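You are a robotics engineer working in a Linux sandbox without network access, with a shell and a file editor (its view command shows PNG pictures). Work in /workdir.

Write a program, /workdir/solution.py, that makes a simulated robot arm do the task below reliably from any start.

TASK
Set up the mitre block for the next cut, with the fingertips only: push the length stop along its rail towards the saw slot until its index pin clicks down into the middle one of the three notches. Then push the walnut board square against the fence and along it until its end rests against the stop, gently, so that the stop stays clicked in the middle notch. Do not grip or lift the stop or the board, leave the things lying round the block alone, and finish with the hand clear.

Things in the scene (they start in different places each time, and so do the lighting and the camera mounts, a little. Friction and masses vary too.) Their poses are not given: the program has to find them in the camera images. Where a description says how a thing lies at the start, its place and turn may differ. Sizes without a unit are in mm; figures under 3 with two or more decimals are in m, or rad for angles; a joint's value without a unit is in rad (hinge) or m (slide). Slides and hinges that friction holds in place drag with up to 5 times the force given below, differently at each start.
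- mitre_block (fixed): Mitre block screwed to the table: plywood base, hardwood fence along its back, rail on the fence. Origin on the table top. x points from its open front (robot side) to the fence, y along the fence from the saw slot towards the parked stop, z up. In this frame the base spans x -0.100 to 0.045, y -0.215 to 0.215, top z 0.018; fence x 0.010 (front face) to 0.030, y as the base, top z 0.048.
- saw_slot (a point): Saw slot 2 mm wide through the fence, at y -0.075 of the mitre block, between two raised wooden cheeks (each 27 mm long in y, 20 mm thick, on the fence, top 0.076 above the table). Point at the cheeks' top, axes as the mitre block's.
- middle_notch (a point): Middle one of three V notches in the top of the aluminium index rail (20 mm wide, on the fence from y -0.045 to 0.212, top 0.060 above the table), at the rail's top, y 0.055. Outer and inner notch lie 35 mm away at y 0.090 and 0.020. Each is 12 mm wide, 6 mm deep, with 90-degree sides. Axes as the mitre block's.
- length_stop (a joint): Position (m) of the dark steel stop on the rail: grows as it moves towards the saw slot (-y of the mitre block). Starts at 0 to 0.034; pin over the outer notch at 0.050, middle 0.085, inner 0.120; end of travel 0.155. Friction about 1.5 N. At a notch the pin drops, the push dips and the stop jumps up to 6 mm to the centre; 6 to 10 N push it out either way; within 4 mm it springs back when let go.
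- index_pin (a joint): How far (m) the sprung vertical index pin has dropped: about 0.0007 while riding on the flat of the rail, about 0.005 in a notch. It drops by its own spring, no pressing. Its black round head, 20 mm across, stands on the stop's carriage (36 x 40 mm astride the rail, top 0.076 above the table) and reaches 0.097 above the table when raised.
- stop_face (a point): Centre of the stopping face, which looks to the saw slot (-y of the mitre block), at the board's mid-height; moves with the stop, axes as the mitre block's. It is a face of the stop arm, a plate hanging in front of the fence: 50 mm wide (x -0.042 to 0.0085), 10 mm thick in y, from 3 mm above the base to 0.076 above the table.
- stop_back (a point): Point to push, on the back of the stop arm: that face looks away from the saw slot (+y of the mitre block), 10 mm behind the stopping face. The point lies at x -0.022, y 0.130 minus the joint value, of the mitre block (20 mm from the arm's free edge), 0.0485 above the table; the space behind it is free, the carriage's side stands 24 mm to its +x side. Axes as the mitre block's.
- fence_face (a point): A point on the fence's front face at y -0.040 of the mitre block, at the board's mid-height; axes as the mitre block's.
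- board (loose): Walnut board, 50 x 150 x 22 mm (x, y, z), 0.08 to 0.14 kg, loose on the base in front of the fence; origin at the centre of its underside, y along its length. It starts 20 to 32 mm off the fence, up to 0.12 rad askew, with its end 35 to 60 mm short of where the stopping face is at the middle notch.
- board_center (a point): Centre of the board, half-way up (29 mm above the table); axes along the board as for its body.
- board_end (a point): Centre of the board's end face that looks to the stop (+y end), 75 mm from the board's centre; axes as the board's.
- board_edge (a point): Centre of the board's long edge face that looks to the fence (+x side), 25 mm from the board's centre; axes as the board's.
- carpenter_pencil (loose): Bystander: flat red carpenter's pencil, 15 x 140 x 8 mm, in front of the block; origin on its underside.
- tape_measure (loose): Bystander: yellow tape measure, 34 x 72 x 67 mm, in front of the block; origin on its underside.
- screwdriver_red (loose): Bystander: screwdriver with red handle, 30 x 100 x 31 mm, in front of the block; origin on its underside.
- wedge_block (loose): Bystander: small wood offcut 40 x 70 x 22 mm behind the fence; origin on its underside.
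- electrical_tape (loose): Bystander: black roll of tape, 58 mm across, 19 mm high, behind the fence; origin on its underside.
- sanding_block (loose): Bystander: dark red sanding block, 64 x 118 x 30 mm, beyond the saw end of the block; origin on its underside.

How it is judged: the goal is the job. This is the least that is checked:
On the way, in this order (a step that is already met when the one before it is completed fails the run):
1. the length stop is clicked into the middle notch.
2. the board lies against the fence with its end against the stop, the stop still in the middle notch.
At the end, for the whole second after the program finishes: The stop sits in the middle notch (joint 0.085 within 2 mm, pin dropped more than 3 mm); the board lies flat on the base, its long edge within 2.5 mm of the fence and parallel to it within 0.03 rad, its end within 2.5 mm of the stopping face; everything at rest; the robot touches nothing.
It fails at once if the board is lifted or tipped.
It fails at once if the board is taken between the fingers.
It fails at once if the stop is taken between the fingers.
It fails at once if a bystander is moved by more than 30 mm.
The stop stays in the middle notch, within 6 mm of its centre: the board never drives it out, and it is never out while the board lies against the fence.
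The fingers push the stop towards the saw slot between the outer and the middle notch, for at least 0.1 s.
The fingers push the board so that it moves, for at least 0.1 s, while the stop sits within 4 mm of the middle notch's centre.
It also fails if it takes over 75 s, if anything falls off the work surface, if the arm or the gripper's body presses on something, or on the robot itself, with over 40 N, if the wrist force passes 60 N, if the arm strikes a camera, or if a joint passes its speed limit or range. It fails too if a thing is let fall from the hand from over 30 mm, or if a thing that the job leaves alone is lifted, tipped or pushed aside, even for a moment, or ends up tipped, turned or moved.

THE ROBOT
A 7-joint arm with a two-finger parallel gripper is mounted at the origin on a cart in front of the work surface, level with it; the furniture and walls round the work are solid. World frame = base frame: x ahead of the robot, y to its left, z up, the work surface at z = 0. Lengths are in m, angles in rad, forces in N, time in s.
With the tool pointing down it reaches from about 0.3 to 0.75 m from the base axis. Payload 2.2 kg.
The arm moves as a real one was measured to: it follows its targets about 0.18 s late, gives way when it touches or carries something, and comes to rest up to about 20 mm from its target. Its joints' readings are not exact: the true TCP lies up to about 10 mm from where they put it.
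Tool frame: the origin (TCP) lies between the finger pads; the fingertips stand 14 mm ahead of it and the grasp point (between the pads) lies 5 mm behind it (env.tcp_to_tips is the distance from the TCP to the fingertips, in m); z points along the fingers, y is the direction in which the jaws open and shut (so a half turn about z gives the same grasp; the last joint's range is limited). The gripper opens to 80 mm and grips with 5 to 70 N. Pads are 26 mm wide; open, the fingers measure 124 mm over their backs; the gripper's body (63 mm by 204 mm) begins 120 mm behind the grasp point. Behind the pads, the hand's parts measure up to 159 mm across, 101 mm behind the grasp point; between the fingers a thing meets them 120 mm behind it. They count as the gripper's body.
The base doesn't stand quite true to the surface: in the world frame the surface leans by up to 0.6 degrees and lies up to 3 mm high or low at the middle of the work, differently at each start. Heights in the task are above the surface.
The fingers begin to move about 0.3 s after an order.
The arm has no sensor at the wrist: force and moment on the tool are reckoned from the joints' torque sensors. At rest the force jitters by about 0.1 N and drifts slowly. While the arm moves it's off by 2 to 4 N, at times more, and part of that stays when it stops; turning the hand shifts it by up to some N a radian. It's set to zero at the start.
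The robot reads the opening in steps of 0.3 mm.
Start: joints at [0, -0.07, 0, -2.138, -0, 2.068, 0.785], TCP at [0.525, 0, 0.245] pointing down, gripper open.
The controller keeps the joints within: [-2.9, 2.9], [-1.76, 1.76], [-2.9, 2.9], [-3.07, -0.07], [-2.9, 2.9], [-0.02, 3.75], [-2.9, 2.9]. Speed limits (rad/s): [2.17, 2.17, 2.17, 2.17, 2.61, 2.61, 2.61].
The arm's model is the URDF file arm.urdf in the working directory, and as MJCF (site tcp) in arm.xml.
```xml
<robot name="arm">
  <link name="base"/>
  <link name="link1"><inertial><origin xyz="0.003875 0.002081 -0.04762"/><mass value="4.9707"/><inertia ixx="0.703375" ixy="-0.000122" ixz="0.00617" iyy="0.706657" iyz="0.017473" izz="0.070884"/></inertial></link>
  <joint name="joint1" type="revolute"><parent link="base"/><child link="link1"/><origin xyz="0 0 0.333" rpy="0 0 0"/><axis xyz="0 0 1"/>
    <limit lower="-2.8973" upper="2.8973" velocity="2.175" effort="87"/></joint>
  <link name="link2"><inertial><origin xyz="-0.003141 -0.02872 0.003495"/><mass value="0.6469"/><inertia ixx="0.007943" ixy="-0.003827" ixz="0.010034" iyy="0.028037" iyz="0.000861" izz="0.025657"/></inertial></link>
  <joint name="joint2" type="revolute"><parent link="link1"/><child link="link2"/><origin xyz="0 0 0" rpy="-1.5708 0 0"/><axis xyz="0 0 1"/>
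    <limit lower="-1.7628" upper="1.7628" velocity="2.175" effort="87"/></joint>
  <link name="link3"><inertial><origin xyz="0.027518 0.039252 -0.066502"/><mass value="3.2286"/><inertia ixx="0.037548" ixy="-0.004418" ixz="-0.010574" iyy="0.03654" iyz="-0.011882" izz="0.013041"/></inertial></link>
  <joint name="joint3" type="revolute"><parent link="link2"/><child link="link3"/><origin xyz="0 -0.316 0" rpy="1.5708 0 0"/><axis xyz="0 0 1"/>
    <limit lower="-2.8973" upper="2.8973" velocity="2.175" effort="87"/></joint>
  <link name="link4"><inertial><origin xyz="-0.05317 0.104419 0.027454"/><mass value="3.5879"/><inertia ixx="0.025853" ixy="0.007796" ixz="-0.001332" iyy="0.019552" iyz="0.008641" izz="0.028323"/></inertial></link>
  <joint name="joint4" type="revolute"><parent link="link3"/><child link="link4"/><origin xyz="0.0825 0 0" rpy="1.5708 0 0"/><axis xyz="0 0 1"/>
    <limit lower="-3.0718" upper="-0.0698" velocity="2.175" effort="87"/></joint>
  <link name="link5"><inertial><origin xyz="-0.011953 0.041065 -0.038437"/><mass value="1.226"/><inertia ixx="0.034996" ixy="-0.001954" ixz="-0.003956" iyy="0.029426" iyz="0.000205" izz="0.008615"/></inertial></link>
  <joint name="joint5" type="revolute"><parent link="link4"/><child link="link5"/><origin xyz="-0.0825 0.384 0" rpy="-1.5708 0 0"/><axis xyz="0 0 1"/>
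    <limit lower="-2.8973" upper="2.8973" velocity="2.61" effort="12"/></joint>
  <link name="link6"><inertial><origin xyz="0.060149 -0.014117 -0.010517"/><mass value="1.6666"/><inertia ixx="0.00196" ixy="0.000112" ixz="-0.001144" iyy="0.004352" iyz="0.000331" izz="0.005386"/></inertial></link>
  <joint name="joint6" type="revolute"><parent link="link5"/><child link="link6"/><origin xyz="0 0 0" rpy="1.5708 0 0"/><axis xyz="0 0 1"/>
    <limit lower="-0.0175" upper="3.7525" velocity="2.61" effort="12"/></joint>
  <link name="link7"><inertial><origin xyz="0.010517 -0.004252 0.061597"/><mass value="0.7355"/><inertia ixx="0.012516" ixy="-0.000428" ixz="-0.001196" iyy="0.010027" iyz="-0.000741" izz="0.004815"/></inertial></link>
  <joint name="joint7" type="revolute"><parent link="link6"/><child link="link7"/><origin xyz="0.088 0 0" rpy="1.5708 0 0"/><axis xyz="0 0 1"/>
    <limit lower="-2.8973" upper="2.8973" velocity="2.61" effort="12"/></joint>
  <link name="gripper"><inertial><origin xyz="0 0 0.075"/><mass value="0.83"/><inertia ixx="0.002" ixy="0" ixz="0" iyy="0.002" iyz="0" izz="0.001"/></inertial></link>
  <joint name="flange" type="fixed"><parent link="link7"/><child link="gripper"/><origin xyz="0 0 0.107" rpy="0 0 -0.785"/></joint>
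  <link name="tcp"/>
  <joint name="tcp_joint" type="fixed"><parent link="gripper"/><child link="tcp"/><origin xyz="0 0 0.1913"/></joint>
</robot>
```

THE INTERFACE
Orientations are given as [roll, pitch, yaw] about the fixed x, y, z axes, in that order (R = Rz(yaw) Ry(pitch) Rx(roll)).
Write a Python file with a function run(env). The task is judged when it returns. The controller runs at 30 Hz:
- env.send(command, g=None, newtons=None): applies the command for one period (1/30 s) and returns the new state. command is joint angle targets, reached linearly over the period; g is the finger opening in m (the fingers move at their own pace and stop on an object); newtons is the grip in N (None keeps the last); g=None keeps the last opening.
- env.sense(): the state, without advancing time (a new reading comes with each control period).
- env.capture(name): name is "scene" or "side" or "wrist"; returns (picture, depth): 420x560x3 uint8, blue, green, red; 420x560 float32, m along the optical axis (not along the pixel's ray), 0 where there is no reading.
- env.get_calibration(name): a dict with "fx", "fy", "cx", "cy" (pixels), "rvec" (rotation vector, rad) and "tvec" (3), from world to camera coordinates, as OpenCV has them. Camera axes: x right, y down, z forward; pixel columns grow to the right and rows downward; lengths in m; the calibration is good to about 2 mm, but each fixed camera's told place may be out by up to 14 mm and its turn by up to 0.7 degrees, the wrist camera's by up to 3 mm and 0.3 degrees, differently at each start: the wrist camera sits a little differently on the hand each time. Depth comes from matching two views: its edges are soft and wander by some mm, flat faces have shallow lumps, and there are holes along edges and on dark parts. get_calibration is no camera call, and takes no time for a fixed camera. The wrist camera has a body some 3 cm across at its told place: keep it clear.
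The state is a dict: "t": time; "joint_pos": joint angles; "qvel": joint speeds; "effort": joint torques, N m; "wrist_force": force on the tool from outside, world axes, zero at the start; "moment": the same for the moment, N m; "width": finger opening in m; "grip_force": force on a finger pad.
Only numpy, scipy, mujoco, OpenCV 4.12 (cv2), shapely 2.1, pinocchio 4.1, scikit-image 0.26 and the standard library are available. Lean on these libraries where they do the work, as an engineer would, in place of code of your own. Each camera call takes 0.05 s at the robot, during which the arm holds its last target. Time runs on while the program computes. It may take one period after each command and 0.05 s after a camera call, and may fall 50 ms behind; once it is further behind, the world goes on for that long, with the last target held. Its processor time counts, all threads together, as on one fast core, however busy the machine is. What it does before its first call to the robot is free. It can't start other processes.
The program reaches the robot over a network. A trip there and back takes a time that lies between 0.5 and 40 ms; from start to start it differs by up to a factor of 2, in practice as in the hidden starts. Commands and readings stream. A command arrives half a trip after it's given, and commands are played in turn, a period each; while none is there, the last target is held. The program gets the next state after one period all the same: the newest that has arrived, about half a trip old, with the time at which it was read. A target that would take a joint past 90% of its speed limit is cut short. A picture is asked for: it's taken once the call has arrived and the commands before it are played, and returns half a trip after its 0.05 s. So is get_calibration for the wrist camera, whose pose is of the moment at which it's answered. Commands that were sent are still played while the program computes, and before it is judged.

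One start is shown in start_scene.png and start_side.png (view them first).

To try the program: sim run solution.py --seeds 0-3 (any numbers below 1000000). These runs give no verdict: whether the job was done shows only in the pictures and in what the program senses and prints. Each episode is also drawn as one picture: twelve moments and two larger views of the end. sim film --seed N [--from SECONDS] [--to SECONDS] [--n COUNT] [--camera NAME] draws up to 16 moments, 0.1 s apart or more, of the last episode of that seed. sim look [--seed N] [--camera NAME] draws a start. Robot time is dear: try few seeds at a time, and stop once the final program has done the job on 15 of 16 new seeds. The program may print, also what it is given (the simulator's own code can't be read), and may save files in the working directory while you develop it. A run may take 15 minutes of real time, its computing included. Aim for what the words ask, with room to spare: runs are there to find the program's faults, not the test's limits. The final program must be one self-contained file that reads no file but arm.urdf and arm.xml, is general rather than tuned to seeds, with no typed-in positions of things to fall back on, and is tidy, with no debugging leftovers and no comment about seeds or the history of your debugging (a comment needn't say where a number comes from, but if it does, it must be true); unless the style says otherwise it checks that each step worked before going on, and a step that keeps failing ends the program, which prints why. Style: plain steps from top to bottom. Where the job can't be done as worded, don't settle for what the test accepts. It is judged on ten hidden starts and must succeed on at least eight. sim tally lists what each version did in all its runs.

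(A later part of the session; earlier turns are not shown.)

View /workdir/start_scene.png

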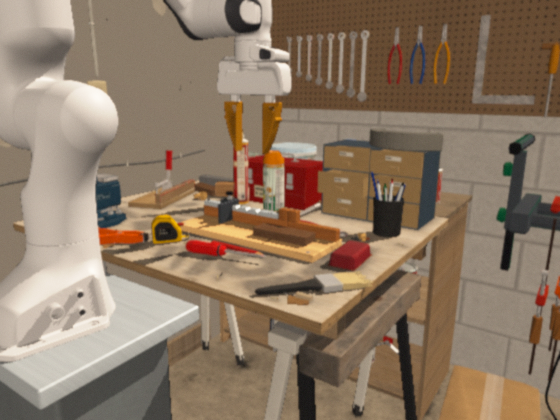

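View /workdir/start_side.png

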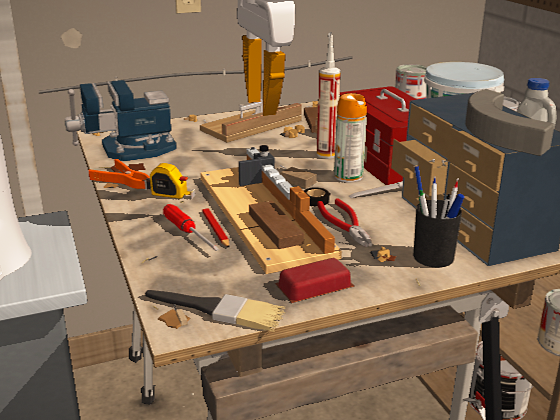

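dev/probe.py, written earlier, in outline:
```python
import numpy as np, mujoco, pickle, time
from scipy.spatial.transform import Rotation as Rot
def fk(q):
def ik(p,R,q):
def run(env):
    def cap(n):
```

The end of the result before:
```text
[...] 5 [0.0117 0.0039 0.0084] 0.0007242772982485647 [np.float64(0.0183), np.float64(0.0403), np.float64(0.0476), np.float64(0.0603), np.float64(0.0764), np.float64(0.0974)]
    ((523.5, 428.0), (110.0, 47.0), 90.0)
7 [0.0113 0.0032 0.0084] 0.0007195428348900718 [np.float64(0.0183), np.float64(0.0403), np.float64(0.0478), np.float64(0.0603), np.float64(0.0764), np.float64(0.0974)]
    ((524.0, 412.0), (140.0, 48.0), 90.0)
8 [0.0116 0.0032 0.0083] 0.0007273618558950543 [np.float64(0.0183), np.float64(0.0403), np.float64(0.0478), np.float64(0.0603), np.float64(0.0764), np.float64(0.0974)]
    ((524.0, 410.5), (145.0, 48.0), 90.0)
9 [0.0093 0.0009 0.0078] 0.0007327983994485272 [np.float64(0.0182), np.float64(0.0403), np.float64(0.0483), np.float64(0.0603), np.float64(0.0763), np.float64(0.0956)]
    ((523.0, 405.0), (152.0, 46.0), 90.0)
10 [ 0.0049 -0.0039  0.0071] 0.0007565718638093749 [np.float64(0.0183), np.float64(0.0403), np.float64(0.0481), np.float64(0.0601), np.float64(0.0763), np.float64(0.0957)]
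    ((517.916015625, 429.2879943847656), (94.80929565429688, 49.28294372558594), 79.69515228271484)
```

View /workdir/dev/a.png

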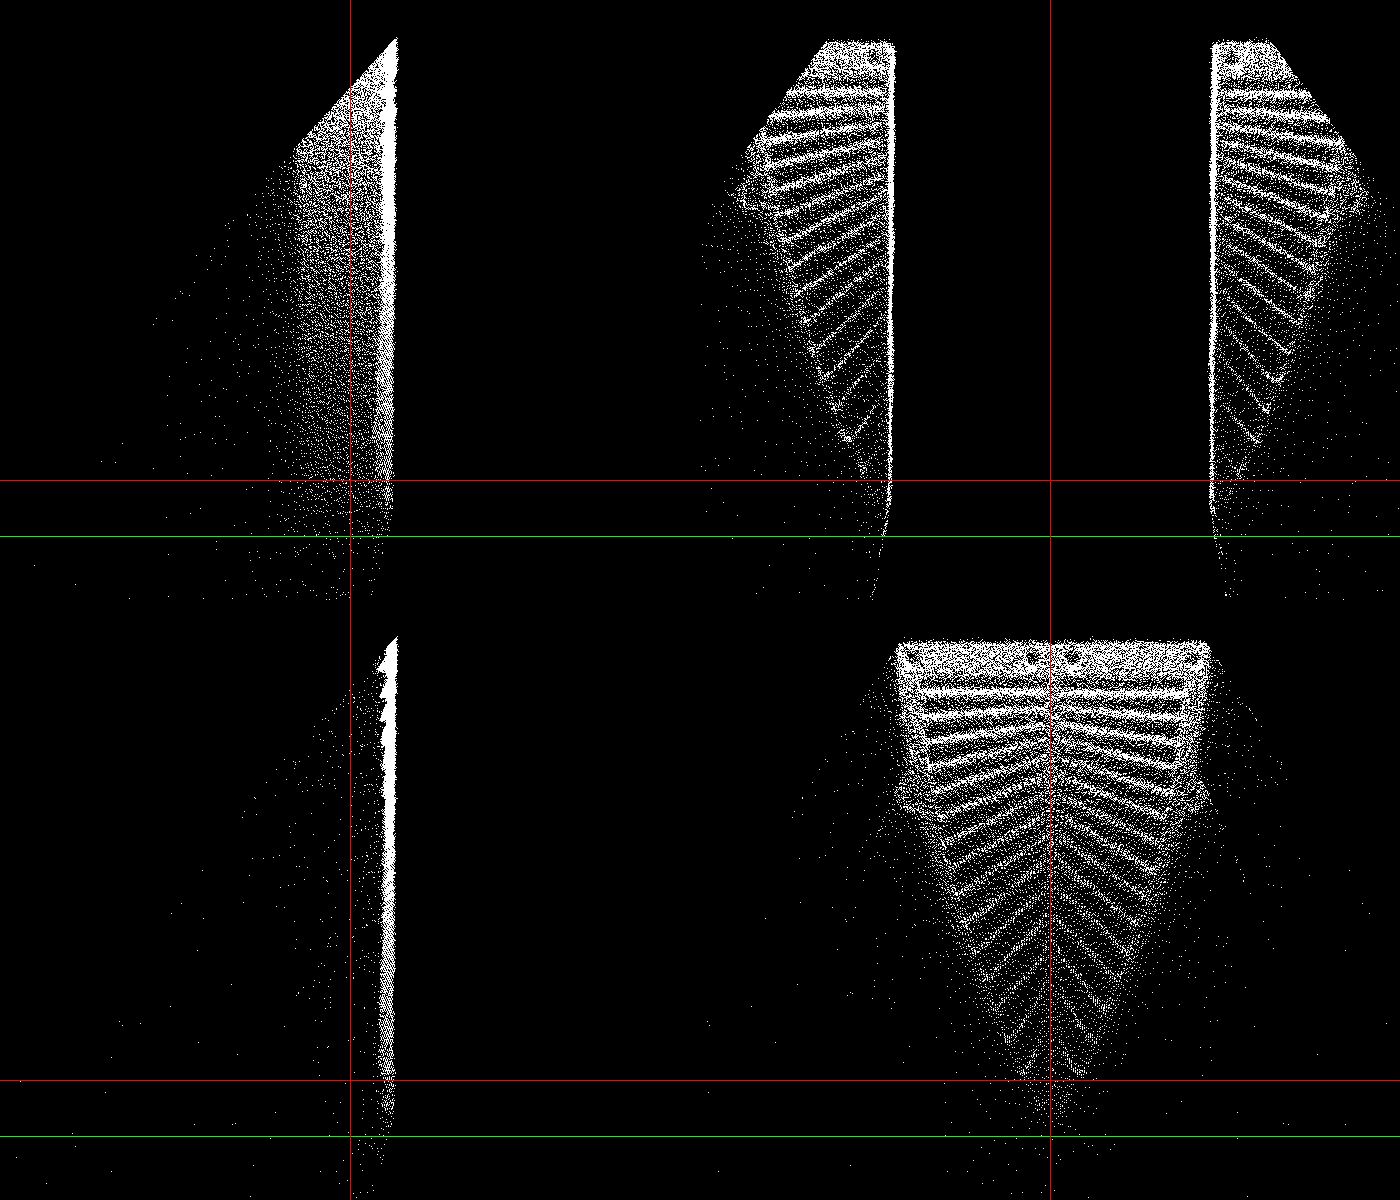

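```bash
cd /workdir; cat > dev/model.py <<'E'
import sys,glob,pickle,numpy as np,mujoco
class Arm:
    def __init__(s,q0,kx=400,fr=(.9,1.3,.8,1.2,.4,.5,.45),dm=1.,delay=1):
        s.m=mujoco.MjModel.from_xml_path('arm.xml');s.m.opt.gravity[:]=0;s.m.opt.timestep=1/600;s.m.dof_frictionloss[:]=fr
        s.m.dof_solimp[:,:2]=.999;s.m.dof_solref[:,0]=.004
        s.d=mujoco.MjData(s.m);s.d.qpos[:]=q0;s.last=np.array(q0);s.kx=kx;s.dm=dm;s.buf=[np.array(q0)]*delay;s.ext=None
    def step(s,q):
        s.buf.append(np.array(q));q=s.buf.pop(0);J=np.zeros((6,7))
        for i in range(20):
            mujoco.mj_step1(s.m,s.d);mujoco.mj_jacSite(s.m,s.d,J[:3],J[3:],0)
            K=np.diag([40,30,50,25,35,25,10.])+J.T@np.diag([s.kx]*3+[15]*3)@J
            D=(np.diag([4,6,5,5,3,2,1.])+J.T@np.diag([37]*3+[2]*3)@J)*s.dm
            s.d.qfrc_applied[:]=K@(s.last+(q-s.last)*(i+1)/20-s.d.qpos)-D@s.d.qvel+s.d.qfrc_bias
            if s.ext: s.d.qfrc_applied[:]+=J[:3].T@s.ext(s.d.site_xpos[0])
            mujoco.mj_step2(s.m,s.d)
        s.last=q;return s.d.qpos.copy()
if __name__=='__main__':
    from scipy.optimize import least_squares
    np.set_printoptions(precision=3,suppress=True,linewidth=160)
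    log,caps=pickle.load(open(glob.glob('dev/probe_*.pkl')[0],'rb'))
    Q=np.array([l[0] for l in log]);M=np.array([l[1]['joint_pos'] for l in log])
    for delay in (1,2):
        def f(x):
            a=Arm(M[0],x[0]*400,x[2:9],x[1],delay);return (np.array([a.step(q+x[9:]*.01) for q in Q])-M).ravel()[60*7:]*1000
        r=least_squares(f,[1,1,.9,1.3,.8,1.2,.4,.5,.45]+[.1]*7,diff_step=.03,max_nfev=10,bounds=([.2]*2+[.02]*7+[-5]*7,5));print(delay,r.x,r.fun.reshape(-1,7).std(0))
E
time python dev/model.py
```

```bash
cd /workdir; cat > dev/an3.py <<'E'
exec(open('dev/an2.py').read().split('ims=[]')[0])
out=[]
for i,(y0,x0) in ((5,(0,200)),(9,(40,180))):
    c=caps[i];cal=c['cal'];Rc=Rot.from_rotvec(np.ravel(cal['rvec'])).as_matrix();pc=-Rc.T@np.ravel(cal['tvec'])
    de=c['de']; v,u=np.mgrid[:420,:560]
    P=np.dstack([(u-cal['cx'])/cal['fx']*de,(v-cal['cy'])/cal['fy']*de,de])@Rc+pc
    h=P[...,2]-.0082-.0105*(P[...,0]-.55)
    im=cv2.resize(c['im'],None,fx=4,fy=4,interpolation=cv2.INTER_CUBIC)
    for H,col in ((.04,(0,255,0)),(.06,(255,0,0)),(.076,(0,0,255)),(.018,(255,0,255)),(.097,(0,255,255))):
        m=cv2.medianBlur(((abs(h-H)<.0025)&(de>0)).astype('u1'),5)
        m=cv2.resize(m,None,fx=4,fy=4,interpolation=0)
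        cv2.drawContours(im,cv2.findContours(m,1,1)[0],-1,col,1)
    out.append(im[y0*4:y0*4+800,x0*4:x0*4+1400])
    if i==9:
        print((h[170,190:212]*1000).round(1));print((h[190,398:420]*1000).round(1));print((h[135:155,290]*1000).round(1));print((h[205:225,290]*1000).round(1))
cv2.imwrite('dev/a.png',np.vstack(out))
E
python dev/an3.py
```

View /workdir/dev/a.png

```text
1 [ 0.79   1.523  0.727  0.727  0.612  0.656  1.371  0.882  0.421 -0.137  1.29   0.068  0.063 -0.974  0.367  0.063] [0.888 1.79  1.293 2.548 0.683 1.592 3.648]
2 [ 0.8    1.245  0.725  0.787  0.604  0.638  1.115  0.892  0.425 -0.181  1.28   0.037  0.077 -0.604  0.354 -0.152] [0.63  1.325 1.101 2.114 0.235 1.368 1.841]

real	2m11.551s
user	2m16.551s
sys	0m0.180s
```

```text
[16.9 17.4 18.6 17.9 19.1 18.5 21.4 27.6 34.3 39.3 39.  39.9 41.4 40.4 40.2 39.3 41.4 39.3 41.2 40.6 39.7 40.1]
[38.3 38.7 40.2 38.8 41.  41.4 38.9 39.7 40.4 39.9 36.2 30.8 24.2 19.3 17.5 19.3 17.7 18.8 18.2 18.5 17.9 18.2]
[18.2 18.1 16.7 17.2 18.2 17.6 17.3 17.7 19.3 22.4 26.7 31.4 36.2 37.6 40.1 40.  39.  39.  40.5 39.3]
[39.5 39.9 39.4 39.4 38.3 39.8 40.5 41.2 40.3 39.5 39.6 38.1 33.7 28.6 22.5 18.6 17.  19.1 17.2 17.5]
```

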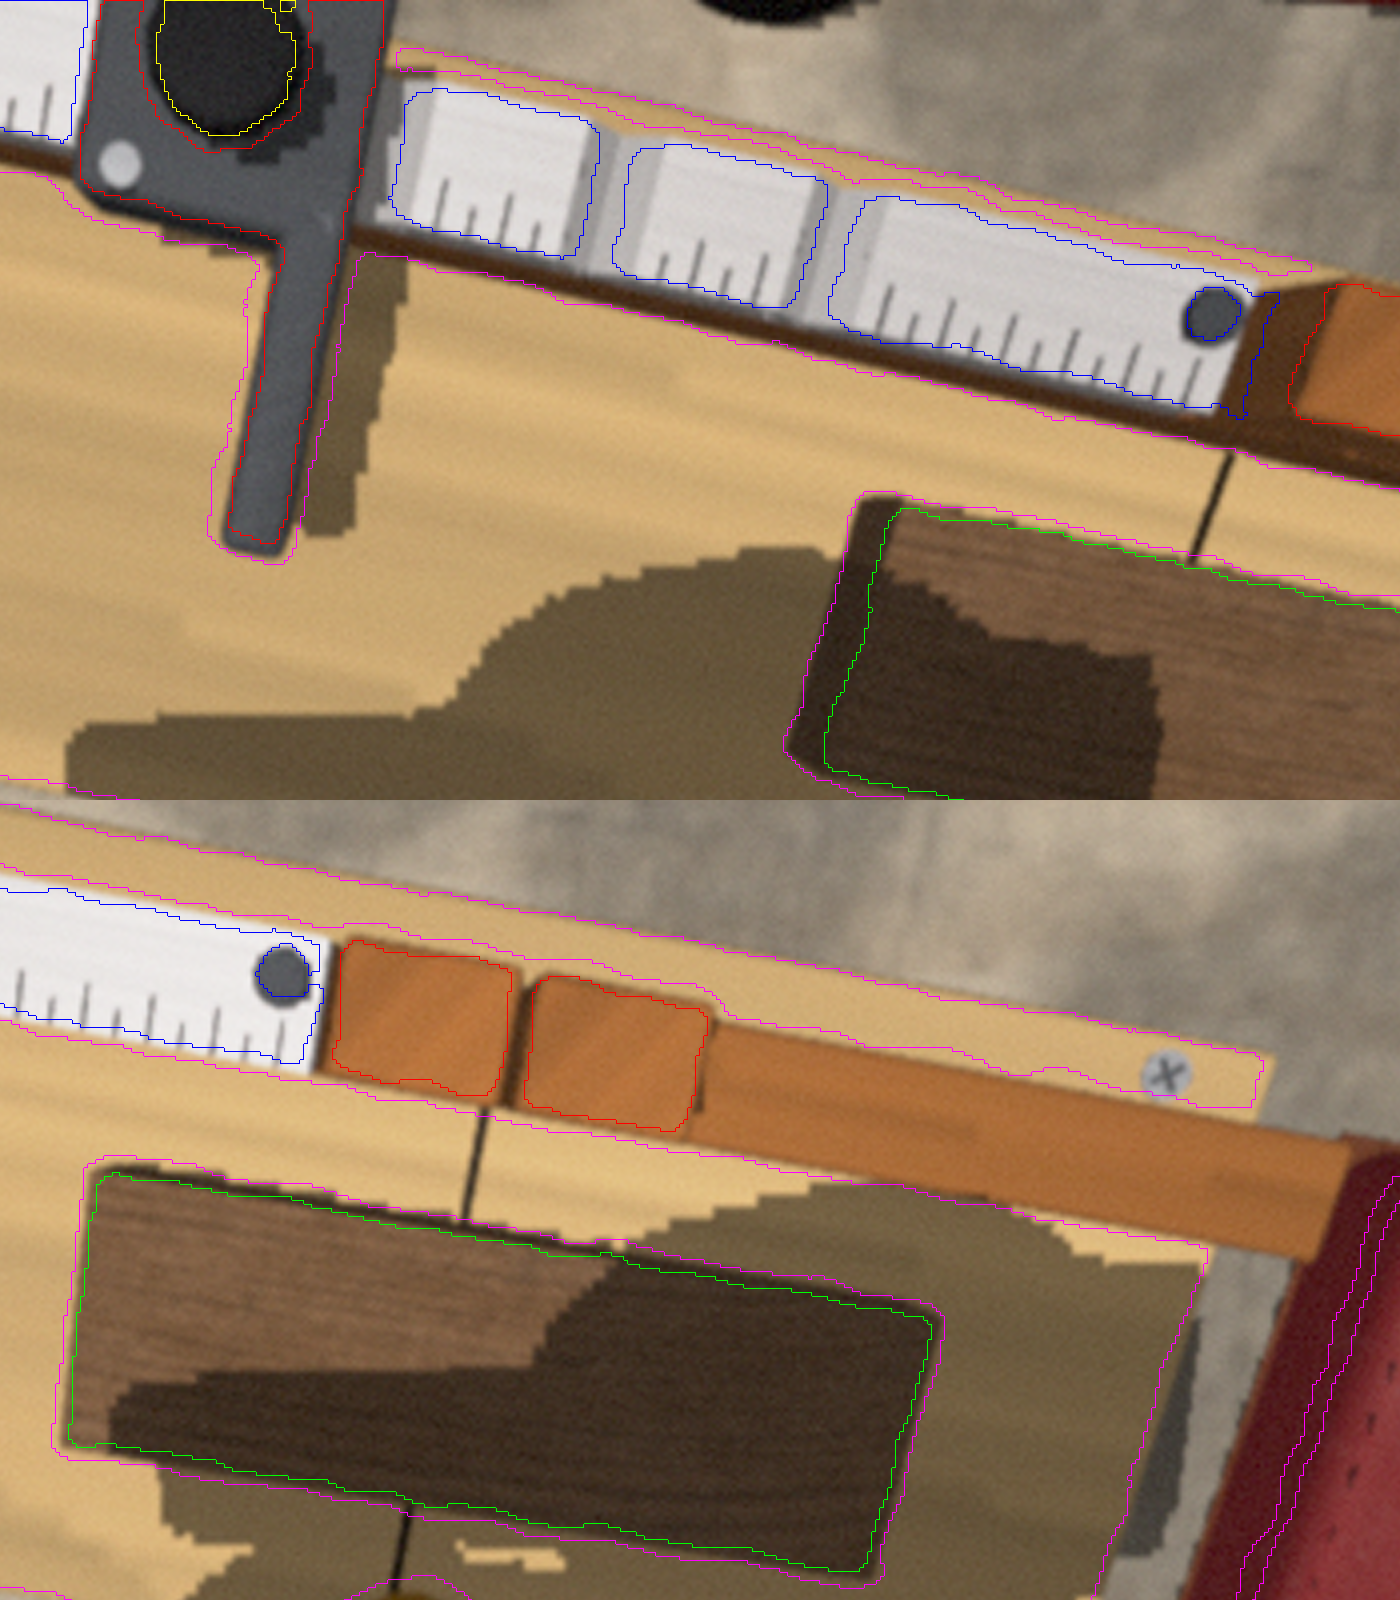

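```bash
cd /workdir; cat > dev/tune.py <<'E'
import sys;sys.path.insert(0,'dev')
from model import *
from probe import fk,ik,m,d,Rot
np.set_printoptions(precision=1,suppress=True,linewidth=160)
FR=np.array([.72,.78,.6,.64,1.1,.89,.42])
def trial(kp,ki,ff,lam,v0,fs,delay,lead=.13,show=False,dl=3):
    q=np.array([0,-.07,0,-2.138,0,2.068,.785]);a=Arm(q,320,FR*fs,1.25,delay);p,R=fk(q);qm=q.copy();I=np.zeros(6);hist=[p]*dl;out=[]
    for dp,v in (((-.03,.15,-.1),.12),((0,0,-.07),.07),((0,-.06,0),.03),((0,-.02,0),.012),((0,.015,0),.05),((0,0,.05),.07),((-.06,-.15,0),.12),((0,0,-.07),.07),((.03,0,0),.03),((.008,0,0),.012),((-.01,0,0),.04)):
        dp=np.array(dp);n=int(max(.5,1.5*np.linalg.norm(dp)/v)*30);E=[]
        for i in range(n+12):
            u=min(1,(i+1)/n);u=u*u*(3-2*u);pr=p+dp*u;q1=ik(pr,R,q);qd=(q1-q)*30;q=q1
            hist.append(pr);x,X=fk(qm);J=np.zeros((6,7));mujoco.mj_jacSite(m,d,J[:3],J[3:],0);Ji=np.linalg.pinv(J)
            e=np.r_[hist[-1-dl]-x,Rot.from_matrix(R@X.T).as_rotvec()];I+=ki*e/30
            K=np.diag([40,30,50,25,35,25,10.])+J.T@np.diag([320]*3+[15]*3)@J
            c=q+lead*qd+Ji@(kp*e+I)+np.linalg.solve(K,ff*FR*np.tanh((qd+lam*Ji@e)/v0))
            qm=a.step(c+[0,.012,0,0,0,0,0]);E.append(e[:3]*1000)
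        p=p+dp;E=np.array(E);out.append((abs(E).max(),abs(E[n+2]).max(),abs(E[-1]).max(),abs(e[3:]).max()*1000))
        if show:print(dp*1000,abs(E).max(0),E[n+2],E[-1],e[3:]*1000)
    return np.array(out).mean(0),np.array(out).max(0)
if __name__=='__main__':
  for g in ((.5,3,0,0,.01),(.5,3,.8,0,.01),(.5,3,.8,2,.01),(.5,2,.8,3,.02),(.3,2,.9,2,.01),(.8,3,.8,2,.02),(.3,1.5,.9,1,.005)):
    print(g)
    for fs,dl in ((1,2),(.65,3),(1.4,2)):print('   ',*trial(*g,fs,dl))
E
time python dev/tune.py
```

```text
(0.5, 3, 0, 0, 0.01)
    [4.4 1.6 1.4 3.9] [7.6 3.6 3.1 8.5]
    [5.  2.7 2.  2.8] [8.5 6.5 3.2 6.6]
    [5.  1.9 1.4 5.2] [ 9.2  4.2  3.6 12.5]
(0.5, 3, 0.8, 0, 0.01)
    [2.8 1.5 1.3 3.6] [4.7 3.4 2.2 5.6]
    [3.6 2.4 1.3 2.5] [6.  5.9 2.3 4.1]
    [3.6 1.7 1.5 5.1] [ 6.3  3.6  3.1 12.4]
(0.5, 3, 0.8, 2, 0.01)
    [2.6 1.5 0.9 2. ] [4.8 3.5 1.6 2.9]
    [3.2 2.4 0.8 1.4] [6.  6.  1.4 2.6]
    [3.4 1.6 1.3 3.3] [6.2 3.7 2.2 5.9]
(0.5, 2, 0.8, 3, 0.02)
    [2.5 1.4 1.  3.1] [4.9 3.  1.5 5. ]
    [3.1 2.3 0.7 1.8] [5.6 5.2 1.4 2.6]
    [3.6 1.6 1.3 4.8] [6.6 3.4 2.4 9.1]
(0.3, 2, 0.9, 2, 0.01)
    [2.5 1.7 1.  2.3] [4.2 3.9 1.5 3.3]
    [3.2 2.7 0.7 2.2] [6.3 6.1 1.4 4.3]
    [3.7 1.9 1.5 4.2] [6.4 3.9 2.9 7.3]
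(0.8, 3, 0.8, 2, 0.02)
    [2.6 1.2 0.9 2.4] [4.8 2.3 1.6 3.9]
    [3.2 2.2 0.8 1.9] [5.8 4.2 1.5 3.6]
    [3.1 1.3 1.1 4.1] [6.2 2.9 2.2 8.5]
(0.3, 1.5, 0.9, 1, 0.005)
    [2.4 1.7 1.1 1.9] [4.4 3.6 1.7 2.6]
    [3.3 2.7 0.7 2.6] [6.  5.6 1.4 5.3]
    [3.6 1.8 1.5 4.7] [5.6 3.3 3.  9.5]

real	0m25.932s
user	0m26.431s
sys	0m0.060s
```

```bash
cd /workdir; cat > solution.py <<'E'
"""Set up the mitre block: click the length stop into the middle notch, then
push the board against the fence and along it up to the stop.

Everything is pushed with the shut fingers and measured in the wrist camera's
depth picture, where each part shows as a flat face at a known height.
Positions are those of the fingertip, in the mitre block's frame, in metres.
"""
from collections import deque, namedtuple

import cv2
import mujoco
import numpy as np
from scipy.optimize import least_squares
from scipy.spatial.transform import Rotation

cv2.setNumThreads(1)

# ---- The mitre block. A face is (height, [(x from, x to, y from, y to), ...]).
BASE = (0.018, [(-0.100, 0.045, -0.215, 0.215)])
FENCE = (0.048, [(0.010, 0.030, -0.215, -0.103)])
RAIL = (0.060, [(0.010, 0.030, -0.045, 0.0165), (0.010, 0.030, 0.0235, 0.0515),
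                (0.010, 0.030, 0.0585, 0.0865), (0.010, 0.030, 0.0935, 0.212)])
CHEEKS = (0.076, [(0.010, 0.030, -0.103, -0.076), (0.010, 0.030, -0.074, -0.047)])
BLOCK_FACES = (BASE, FENCE, RAIL, CHEEKS)
FENCE_X = 0.010

# ---- The stop, at joint value 0.
STOP = (0.076, [(0.002, 0.038, 0.120, 0.160), (-0.042, 0.0085, 0.120, 0.130)])
STOP_FACE_Y, STOP_BACK_Y = 0.120, 0.130
PIN_X, PIN_Y, PIN_TOP, PIN_RIDING = 0.020, 0.140, 0.097, 0.0007
OUTER_NOTCH, MIDDLE_NOTCH = 0.050, 0.085

# ---- The board, about its centre.
HALF_WIDTH, HALF_LENGTH = 0.025, 0.075
BOARD = (0.040, [(-HALF_WIDTH, HALF_WIDTH, -HALF_LENGTH, HALF_LENGTH)])

# ---- The shut fingers: a wedge, flat-sided in x and tapering in y.
FINGER_FLAT = 0.013           # from the tool axis to the flat side
FINGER_AT_STOP = 0.013        # half-thickness where the wedge meets the stop's top edge
FINGER_AT_BOARD = 0.008       # the same at the board's top edge

# ---- The plan.
TRAVEL_Z, STOP_Z, BOARD_Z = 0.108, 0.052, 0.027
STOP_PUSH_X = -0.025
OVERVIEW = (-0.065, -0.040, TRAVEL_Z)
GAP_OK = 0.0012
TIME_LIMIT, PUSH_TIME = 75.0, 13.0
RATE = 30


class Failure(Exception):
    """A step did not work; the message says why."""


# ============================================================== vision

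Stop = namedtuple("Stop", "joint pin")
Board = namedtuple("Board", "x y yaw")


class Frame:
    """A pose in the world."""

    def __init__(self, origin, axes):
        self.origin, self.axes = np.asarray(origin, float), axes

    def to_local(self, points):
        return (points - self.origin) @ self.axes

    def to_world(self, points):
        return self.origin + np.asarray(points) @ self.axes.T

    def moved(self, shift, turn):
        return Frame(self.to_world(shift), self.axes @ Rotation.from_rotvec(turn).as_matrix())


class View:
    """One wrist depth picture as points in the world (NaN where there is no reading)."""

    def __init__(self, env, correction):
        depth = cv2.medianBlur(env.capture("wrist")[1], 5)
        cal = env.get_calibration("wrist")
        axes = Rotation.from_rotvec(np.ravel(cal["rvec"])).as_matrix()
        rows, cols = np.indices(depth.shape)
        rays = np.dstack([(cols - cal["cx"]) / cal["fx"], (rows - cal["cy"]) / cal["fy"],
                          np.ones(depth.shape)])
        self.focal = cal["fx"]
        self.eye = correction - axes.T @ np.ravel(cal["tvec"])
        self.points = self.eye + (rays @ axes) * np.where(depth > 0, depth, np.nan)[..., None]


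class Outline:
    """The pixels at which a level face drops off to something lower."""

    BAND = 0.0025

    def __init__(self, view, frame, local, height):
        z = local[..., 2].astype(np.float32)
        square = lambda n: np.ones((n, n), np.uint8)
        face = cv2.morphologyEx((abs(z - height) < self.BAND).astype(np.uint8),
                                cv2.MORPH_OPEN, square(5))
        lower = cv2.dilate((z < height - 1.4 * self.BAND).astype(np.uint8), square(9))
        higher = cv2.dilate((z > height + self.BAND).astype(np.uint8), square(11))
        rim = (face > cv2.erode(face, square(3))) & (lower > higher)
        eye = frame.to_local(view.eye)
        rays = local[rim] - eye
        # A rim pixel lies on the edge itself or, on a wall facing the camera, just below it.
        self.spots = np.array([(eye + rays * (h - eye[2]) / rays[:, 2:])[:, :2]
                               for h in (height, height - self.BAND)])
        self.pixel = (eye[2] - height) / view.focal

    def misfit(self, rectangles, x, y, yaw):
        """Signed distance of each rim pixel from the rectangles placed at (x, y, yaw)."""
        c, s = np.cos(yaw), np.sin(yaw)
        u, v = ((self.spots - (x, y)) @ [[c, -s], [s, c]]).T
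        outside = [np.maximum.reduce([x0 - u, u - x1, y0 - v, v - y1])
                   for x0, x1, y0, y1 in rectangles]
        return np.min(outside, axis=(0, 2)) + self.pixel


def fit(misfit, guess, gates, what):
    """Least squares on the rim pixels within each of the narrowing gates."""
    for gate in gates:
        near = abs(misfit(guess)) < gate
        if near.sum() < 60:
            raise Failure(f"cannot make out {what}")
        guess = least_squares(lambda p: misfit(p)[near], guess, loss="soft_l1",
                              f_scale=gate / 4, x_scale="jac", max_nfev=8).x
    return guess


def level(view, frame, heights, bands):
    """Raise and tilt the frame so that the faces at the given heights lie true in it."""
    points = view.points[::4, ::4].reshape(-1, 3)
    for band in bands:
        local = frame.to_local(points)
        off = local[:, 2:] - heights
        rows, cols = np.nonzero(abs(off) < band)
        if len(rows) < 500:
            raise Failure("cannot make out the work surface")
        a, b, c = np.linalg.lstsq(np.c_[local[rows, :2], np.ones(len(rows))],
                                  off[rows, cols], rcond=None)[0]
        frame = frame.moved((0, 0, c), (b, -a, 0))
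    return frame


def search_block(view):
    """The block's rough pose: slide and turn its plan over the height map."""
    cell, size, half = 0.003, 280, 80
    z = view.points[..., 2]
    counts, bins = np.histogram(z[abs(z) < 0.03], 20)
    table = Frame((*view.eye[:2], bins[counts.argmax():][:2].mean()), np.eye(3))
    table = level(view, table, [0.0], (0.008, 0.004, 0.002))
    local = table.to_local(view.points.reshape(-1, 3))
    local = local[abs(local[:, :2]).max(axis=1) < cell * (size / 2 - 1)]
    seen = np.zeros((size, size, len(BLOCK_FACES)), np.float32)
    for k, (height, _) in enumerate(BLOCK_FACES):
        i, j = np.rint(local[abs(local[:, 2] - height) < 0.003, :2] / cell + size / 2).astype(int).T
        seen[j, i, k] = 1
    candidates = []
    for yaw in np.arange(-0.7, 0.71, 0.035):
        turn = Rotation.from_euler("z", yaw).as_matrix()[:2, :2]
        plan = np.zeros((len(BLOCK_FACES), 2 * half, 2 * half), np.float32)
        for layer, (_, rectangles) in zip(plan, BLOCK_FACES):
            for x0, x1, y0, y1 in rectangles:
                corners = np.array([(x0, y0), (x1, y0), (x1, y1), (x0, y1)]) @ turn.T
                cv2.fillConvexPoly(layer, np.rint(corners / cell + half).astype(np.int32), 1)
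            layer /= layer.sum() * len(BLOCK_FACES)
        _, score, _, spot = cv2.minMaxLoc(cv2.matchTemplate(seen, np.dstack(plan), cv2.TM_CCORR))
        candidates.append((score, spot, yaw))
    score, spot, yaw = max(candidates)
    if score < 0.3:
        raise Failure("cannot find the mitre block")
    return table.moved((*(np.array(spot) + half - size / 2) * cell, 0), (0, 0, yaw))


def refine_block(view, frame):
    """The block's pose from the outlines of its faces."""
    frame = level(view, frame, [0.0, BASE[0]], (0.004, 0.002))
    local = frame.to_local(view.points)
    outlines = [(Outline(view, frame, local, h), rectangles) for h, rectangles in BLOCK_FACES]
    x, y, yaw = fit(lambda p: np.concatenate([o.misfit(r, *p) for o, r in outlines]),
                    np.zeros(3), (0.007, 0.003, 0.002), "the mitre block")
    return frame.moved((x, y, 0), (0, 0, yaw))


def find_stop(view, block):
    """The stop's joint value, and how far its pin has dropped."""
    local = block.to_local(view.points)
    x, y, z = np.moveaxis(local, 2, 0)
    head = (abs(x - PIN_X) < 0.010) & (y > -0.03) & (y < 0.16) & (abs(z - PIN_TOP + 0.003) < 0.006)
    if head.sum() < 30:
        raise Failure("cannot find the stop")
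    outline = Outline(view, block, local, STOP[0])
    joint, = fit(lambda p: outline.misfit(STOP[1], 0, -p[0], 0),
                 [PIN_Y - np.median(y[head])], (0.005, 0.002), "the stop")
    crown = head & (np.hypot(x - PIN_X, y - PIN_Y + joint) < 0.007)
    if crown.sum() < 10:
        raise Failure("cannot make out the index pin")
    return Stop(joint, PIN_RIDING + PIN_TOP - np.median(z[crown]))


def find_board(view, block):
    """The board's centre and turn."""
    local = block.to_local(view.points)
    x, y, z = np.moveaxis(local, 2, 0)
    top = (abs(z - BOARD[0]) < 0.002) & (x > -0.105) & (x < FENCE_X) & (abs(y) < 0.215)
    top = cv2.morphologyEx(top.astype(np.uint8), cv2.MORPH_OPEN, np.ones((9, 9), np.uint8)) > 0
    if top.sum() < 1500:
        raise Failure("cannot find the board lying flat on the base")
    centre = np.percentile(local[top, :2], (2, 98), axis=0).mean(axis=0)
    outline = Outline(view, block, local, BOARD[0])
    return Board(*fit(lambda p: outline.misfit(BOARD[1], *p), [*centre, 0.0],
                      (0.015, 0.005, 0.002), "the board"))


def camera_offset(view, tip):
    """Tool-frame shift that puts the shut fingers, as seen, where they really are."""
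    local = tip.to_local(view.points.reshape(-1, 3))
    x, y, z = local.T
    side = local[(z > -0.09) & (z < -0.025) & (abs(x - FINGER_FLAT) < 0.006) & (abs(y) < 0.05)]
    if len(side) < 1000:
        raise Failure("cannot make out the fingers")
    return np.array([FINGER_FLAT - np.percentile(side[:, 0], 65), -side[:, 1].mean(), 0.0])


def fence_gap(board):
    """The gap at the end of the long edge that is further from the fence."""
    return FENCE_X - board.x - HALF_WIDTH + HALF_LENGTH * abs(board.yaw)


def stop_gap(board):
    return STOP_FACE_Y - MIDDLE_NOTCH - board.y - HALF_LENGTH


def clicked_in(stop):
    return abs(stop.joint - MIDDLE_NOTCH) < 0.002 and stop.pin > 0.004


# ============================================================== motion

class Robot:
    """Straight fingertip moves in the block's frame, and looks at the block.

    The arm is soft and its joints stick, so the targets carry a lead for its
    lag, an allowance for friction, and PI feedback on the fingertip's pose.
    """

    JOINT_STIFFNESS = np.diag([40.0, 30, 50, 25, 35, 25, 10])
    TOOL_STIFFNESS = np.diag([320.0] * 3 + [15.0] * 3)
    FRICTION = np.array([0.58, 0.62, 0.48, 0.51, 0.88, 0.71, 0.34])
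    KP, KI, LEAD, DELAY = 0.7, 3.0, 0.13, 3
    GRIP = 40

    def __init__(self, env):
        self.env = env
        self.model = mujoco.MjModel.from_xml_path("arm.xml")
        self.data = mujoco.MjData(self.model)
        self.state = env.sense()
        self.q = np.array(self.state["joint_pos"])
        self.goal = self.kinematics(self.q)[0]
        self.recent = deque([self.goal] * (self.DELAY + 1), self.DELAY + 1)
        self.integral = np.zeros(6)
        self.camera_offset = np.zeros(3)
        self.block = None

    def kinematics(self, q):
        """The fingertip's pose and Jacobian."""
        self.data.qpos[:] = q
        mujoco.mj_kinematics(self.model, self.data)
        mujoco.mj_comPos(self.model, self.data)
        axes = self.data.site("tcp").xmat.reshape(3, 3).copy()
        tip = self.data.site("tcp").xpos + self.env.tcp_to_tips * axes[:, 2]
        jac = np.zeros((6, 7))
        mujoco.mj_jac(self.model, self.data, jac[:3], jac[3:], tip, self.model.body("gripper").id)
        return Frame(tip, axes), jac

    @staticmethod
    def error(goal, pose):
        return np.r_[goal.origin - pose.origin,
                     Rotation.from_matrix(goal.axes @ pose.axes.T).as_rotvec()]

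    def pose(self):
        return self.kinematics(self.state["joint_pos"])[0]

    def tip(self):
        return self.block.to_local(self.pose().origin)

    def step(self, goal):
        """One control period towards the goal pose."""
        self.goal = goal
        self.recent.append(goal)
        before = self.q
        for _ in range(2):
            pose, jac = self.kinematics(self.q)
            inverse = np.linalg.pinv(jac)
            self.q = self.q + inverse @ self.error(goal, pose)
        speed = (self.q - before) * RATE
        error = self.error(self.recent[0], self.pose())
        self.integral = np.clip(self.integral + self.KI * error / RATE, -0.05, 0.05)
        stiffness = self.JOINT_STIFFNESS + jac.T @ self.TOOL_STIFFNESS @ jac
        friction = self.FRICTION * np.tanh((speed + 2 * inverse @ error) / 0.02)
        target = (self.q + self.LEAD * speed + np.linalg.solve(stiffness, friction)
                  + inverse @ (self.KP * error + self.integral))
        self.state = self.env.send(target, g=0.0, newtons=self.GRIP)

    def hold(self, seconds):
        for _ in range(round(seconds * RATE)):
            self.step(self.goal)

    def move(self, point, speed, yaw=0.0, max_force=None):
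        """Move the fingertip to the point, pointing down; False if force cut it short."""
        start = self.goal
        down = Rotation.from_euler("xyz", (np.pi, 0, yaw)).as_matrix()
        way = self.error(Frame(self.block.to_world(point), self.block.axes @ down), start)
        seconds = max(0.4, 1.5 * np.linalg.norm(way[:3]) / speed, 2.0 * np.linalg.norm(way[3:]))
        force = np.array(self.state["wrist_force"])
        for u in np.linspace(0, 1, round(seconds * RATE) + 1)[1:]:
            part = way * u * u * (3 - 2 * u)
            self.step(Frame(start.origin + part[:3],
                            Rotation.from_rotvec(part[3:]).as_matrix() @ start.axes))
            if max_force and np.linalg.norm(self.state["wrist_force"] - force) > max_force:
                return False
        return True

    def rise(self, height=TRAVEL_Z):
        self.move((*self.block.to_local(self.goal.origin)[:2], height), 0.14)

    def lower_at(self, x, y, z, yaw=0.0):
        """Travel to above the point and come straight down on it."""
        self.move((x, y, TRAVEL_Z), 0.18, yaw)
        self.hold(0.15)
        if not self.move((x, y, z), 0.10, yaw, max_force=12):
            raise Failure("the fingers met something on the way down")
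        self.hold(0.25)

    def view(self):
        return View(self.env, self.pose().axes @ self.camera_offset)

    def look(self):
        """Come to rest, take a picture and bring the block's pose up to date."""
        self.hold(0.3)
        view = self.view()
        self.block = refine_block(view, self.block)
        return view


# ============================================================== the job

def survey(robot):
    """Shut the fingers, true the camera on them, and find the block and the stop."""
    robot.hold(1.2)
    for _ in range(10):
        if robot.state["width"] < 0.002:
            break
        robot.hold(0.2)
    else:
        raise Failure("the fingers do not shut")
    robot.camera_offset = camera_offset(robot.view(), robot.pose())
    robot.block = search_block(robot.view())
    return find_stop(robot.look(), robot.block)


def inspect(robot):
    """Look from above: the stop must be in its notch. Returns the board's pose."""
    robot.rise()
    robot.move(OVERVIEW, 0.18)
    view = robot.look()
    stop, board = find_stop(view, robot.block), find_board(view, robot.block)
    print(f"{robot.state['t']:.1f} s: stop at {stop.joint * 1e3:.1f} mm, pin down "
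          f"{stop.pin * 1e3:.1f} mm; board {fence_gap(board) * 1e3:.1f} mm from the fence, "
          f"{stop_gap(board) * 1e3:.1f} mm from the stop, turned {board.yaw:.3f} rad")
    if abs(stop.joint - MIDDLE_NOTCH) > 0.003 or stop.pin < 0.003:
        raise Failure("the stop is not in the middle notch")
    return board


def click_stop_in(robot, stop):
    """Push the stop through the outer notch, then on by what the camera says is left."""
    contact = STOP_BACK_Y + FINGER_AT_STOP
    robot.lower_at(STOP_PUSH_X, contact - stop.joint + 0.015, STOP_Z)
    y, speed = contact - (OUTER_NOTCH + MIDDLE_NOTCH) / 2, 0.030
    for _ in range(6):
        if not robot.move((STOP_PUSH_X, y, STOP_Z), speed, max_force=30):
            raise Failure("the stop is jammed")
        stop = find_stop(robot.look(), robot.block)
        if clicked_in(stop):
            break
        if stop.joint > MIDDLE_NOTCH:
            break
        y, speed = robot.tip()[1] - (MIDDLE_NOTCH - stop.joint), 0.015
    robot.move((STOP_PUSH_X, y + 0.012, STOP_Z), 0.05)
    if not clicked_in(find_stop(robot.look(), robot.block)):
        raise Failure("the stop does not click into the middle notch")


def push_to_fence(robot, board):
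    """Push the middle of the board's front edge until the fence squares it up."""
    robot.lower_at(board.x - HALF_WIDTH - FINGER_FLAT - 0.010, board.y, BOARD_Z)
    flush = FENCE_X - 2 * HALF_WIDTH - FINGER_FLAT
    robot.move((flush - 0.003, board.y, BOARD_Z), 0.035, max_force=12)
    robot.move((flush + 0.0025, board.y, BOARD_Z), 0.012, max_force=8)
    robot.hold(0.3)
    robot.move((flush - 0.010, board.y, BOARD_Z), 0.04)


def push_along(robot, board, reach, leave):
    """Push the board's end along the fence until `leave` is left to the stop.

    `reach` is how far the board's end lies ahead of the fingertip as it pushes.
    The hand is turned and drifts a little towards the fence, so the board hugs it.
    Returns the furthest y that the fingertip got to.
    """
    yaw = -0.02
    x = board.x - 0.003
    touch = board.y - HALF_LENGTH - reach
    end = touch + stop_gap(board) - leave
    robot.lower_at(x, touch - 0.010, BOARD_Z, yaw)
    speed = 0.030 if leave > 0 else 0.010
    robot.move((x + 0.001, end, BOARD_Z), speed, yaw, max_force=6)
    furthest = robot.tip()[1]
    for _ in range(8):
        robot.step(robot.goal)
        furthest = max(furthest, robot.tip()[1])
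    robot.move((x + 0.001, furthest - 0.010, BOARD_Z), 0.04, yaw)
    return furthest


def seat_board(robot, board):
    """Push to the fence and along it, looking after each push, until both gaps are shut."""
    reach = FINGER_AT_BOARD
    while fence_gap(board) > GAP_OK or stop_gap(board) > GAP_OK:
        if robot.state["t"] > TIME_LIMIT - PUSH_TIME:
            raise Failure("the board is still not seated and time is running out")
        if fence_gap(board) > (0.003 if stop_gap(board) > GAP_OK else GAP_OK):
            push_to_fence(robot, board)
            board = inspect(robot)
        elif stop_gap(board) > 0.020:
            furthest = push_along(robot, board, reach, leave=0.012)
            board = inspect(robot)
            reach = board.y - HALF_LENGTH - furthest
        else:
            push_along(robot, board, reach, leave=-0.0015)
            board = inspect(robot)


def run(env):
    robot = Robot(env)
    try:
        stop = survey(robot)
        click_stop_in(robot, stop)
        board = inspect(robot)
        seat_board(robot, board)
        print("Done: the stop is in the middle notch, the board against the fence and the stop.")
    except Failure as reason:
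        print(f"Stopped: {reason}.")
    if robot.block is not None:
        robot.rise(TRAVEL_Z + 0.05)
        robot.hold(0.3)
E
cat > dev/vt.py <<'E'
import sys,glob,pickle,time;sys.path.insert(0,'.')
from solution import *
np.set_printoptions(precision=4,suppress=True,linewidth=160)
log,caps=pickle.load(open(glob.glob('dev/probe_*.pkl')[0],'rb'))
class E:
    tcp_to_tips=.014
    def __init__(s,c):s.c=c
    def capture(s,n):return s.c['im'],s.c['de']
    def get_calibration(s,n):return s.c['cal']
    def sense(s):return s.c['s']
b=None
for c in caps[3:]:
    if c['n']!='wrist':continue
    r=Robot(E(c));t=time.process_time();v=r.view();print('off',camera_offset(v,r.pose()))
    if b is None:b=search_block(v);print(b.origin,time.process_time()-t)
    t=time.process_time();b=refine_block(v,b);print(b.origin,Rotation.from_matrix(b.axes).as_rotvec(),time.process_time()-t)
    for f in (find_stop,find_board):
        try:print('    ',np.array(f(v,b)),time.process_time()-t)
        except Failure as e:print(e)
E
python dev/vt.py
```

```text
off [ 0.0028 -0.0005  0.    ]
[ 0.5635 -0.018   0.0081] 0.9468510769999998
[ 0.5639 -0.0182  0.0082] [ 0.0018 -0.0106 -0.1961] 0.07051898900000042
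     [0.0278 0.0005] 0.09028650599999999
     [-0.0358 -0.0851  0.0081] 0.1104119090000002
off [ 0.0028 -0.0005  0.    ]
[ 0.564  -0.0182  0.0084] [ 0.0022 -0.0107 -0.197 ] 0.22453705100000043
     [0.0276 0.0004] 0.3039831900000003
     [-0.0359 -0.0843  0.0101] 0.38922168300000015
off [ 0.0028 -0.0006  0.    ]
[ 0.5647 -0.0169  0.0088] [ 0.0048 -0.012  -0.1935] 0.22091765099999972
     [0.027  0.0003] 0.28718556699999986
     [-0.0369 -0.0545  0.0119] 0.36762352
off [ 0.0029 -0.0006  0.    ]
[ 0.5645 -0.0171  0.0087] [ 0.0042 -0.0116 -0.1939] 0.2239828880000001
     [0.0272 0.0004] 0.30580491
     [-0.0364 -0.0848  0.0102] 0.3863093980000003
off [ 0.0028 -0.0005  0.    ]
[ 0.5642 -0.0172  0.0086] [ 0.0042 -0.0116 -0.1944] 0.26943217900000027
     [0.0272 0.0003] 0.34747790700000003
     [-0.036  -0.0846  0.012 ] 0.4013561269999997
off [ 0.0028 -0.0005  0.    ]
[ 0.5637 -0.0173  0.0081] [ 0.0023 -0.0099 -0.1958] 0.22530477799999993
cannot find the stop
     [-0.0359 -0.0852  0.0086] 0.35295202000000003
off [ 0.0028 -0.0007  0.    ]
[ 0.5652 -0.0206  0.0074] [-0.003  -0.0055 -0.1948] 0.23999579400000037
cannot find the stop
     [-0.0369 -0.0736 -0.0049] 0.35083031200000026
```

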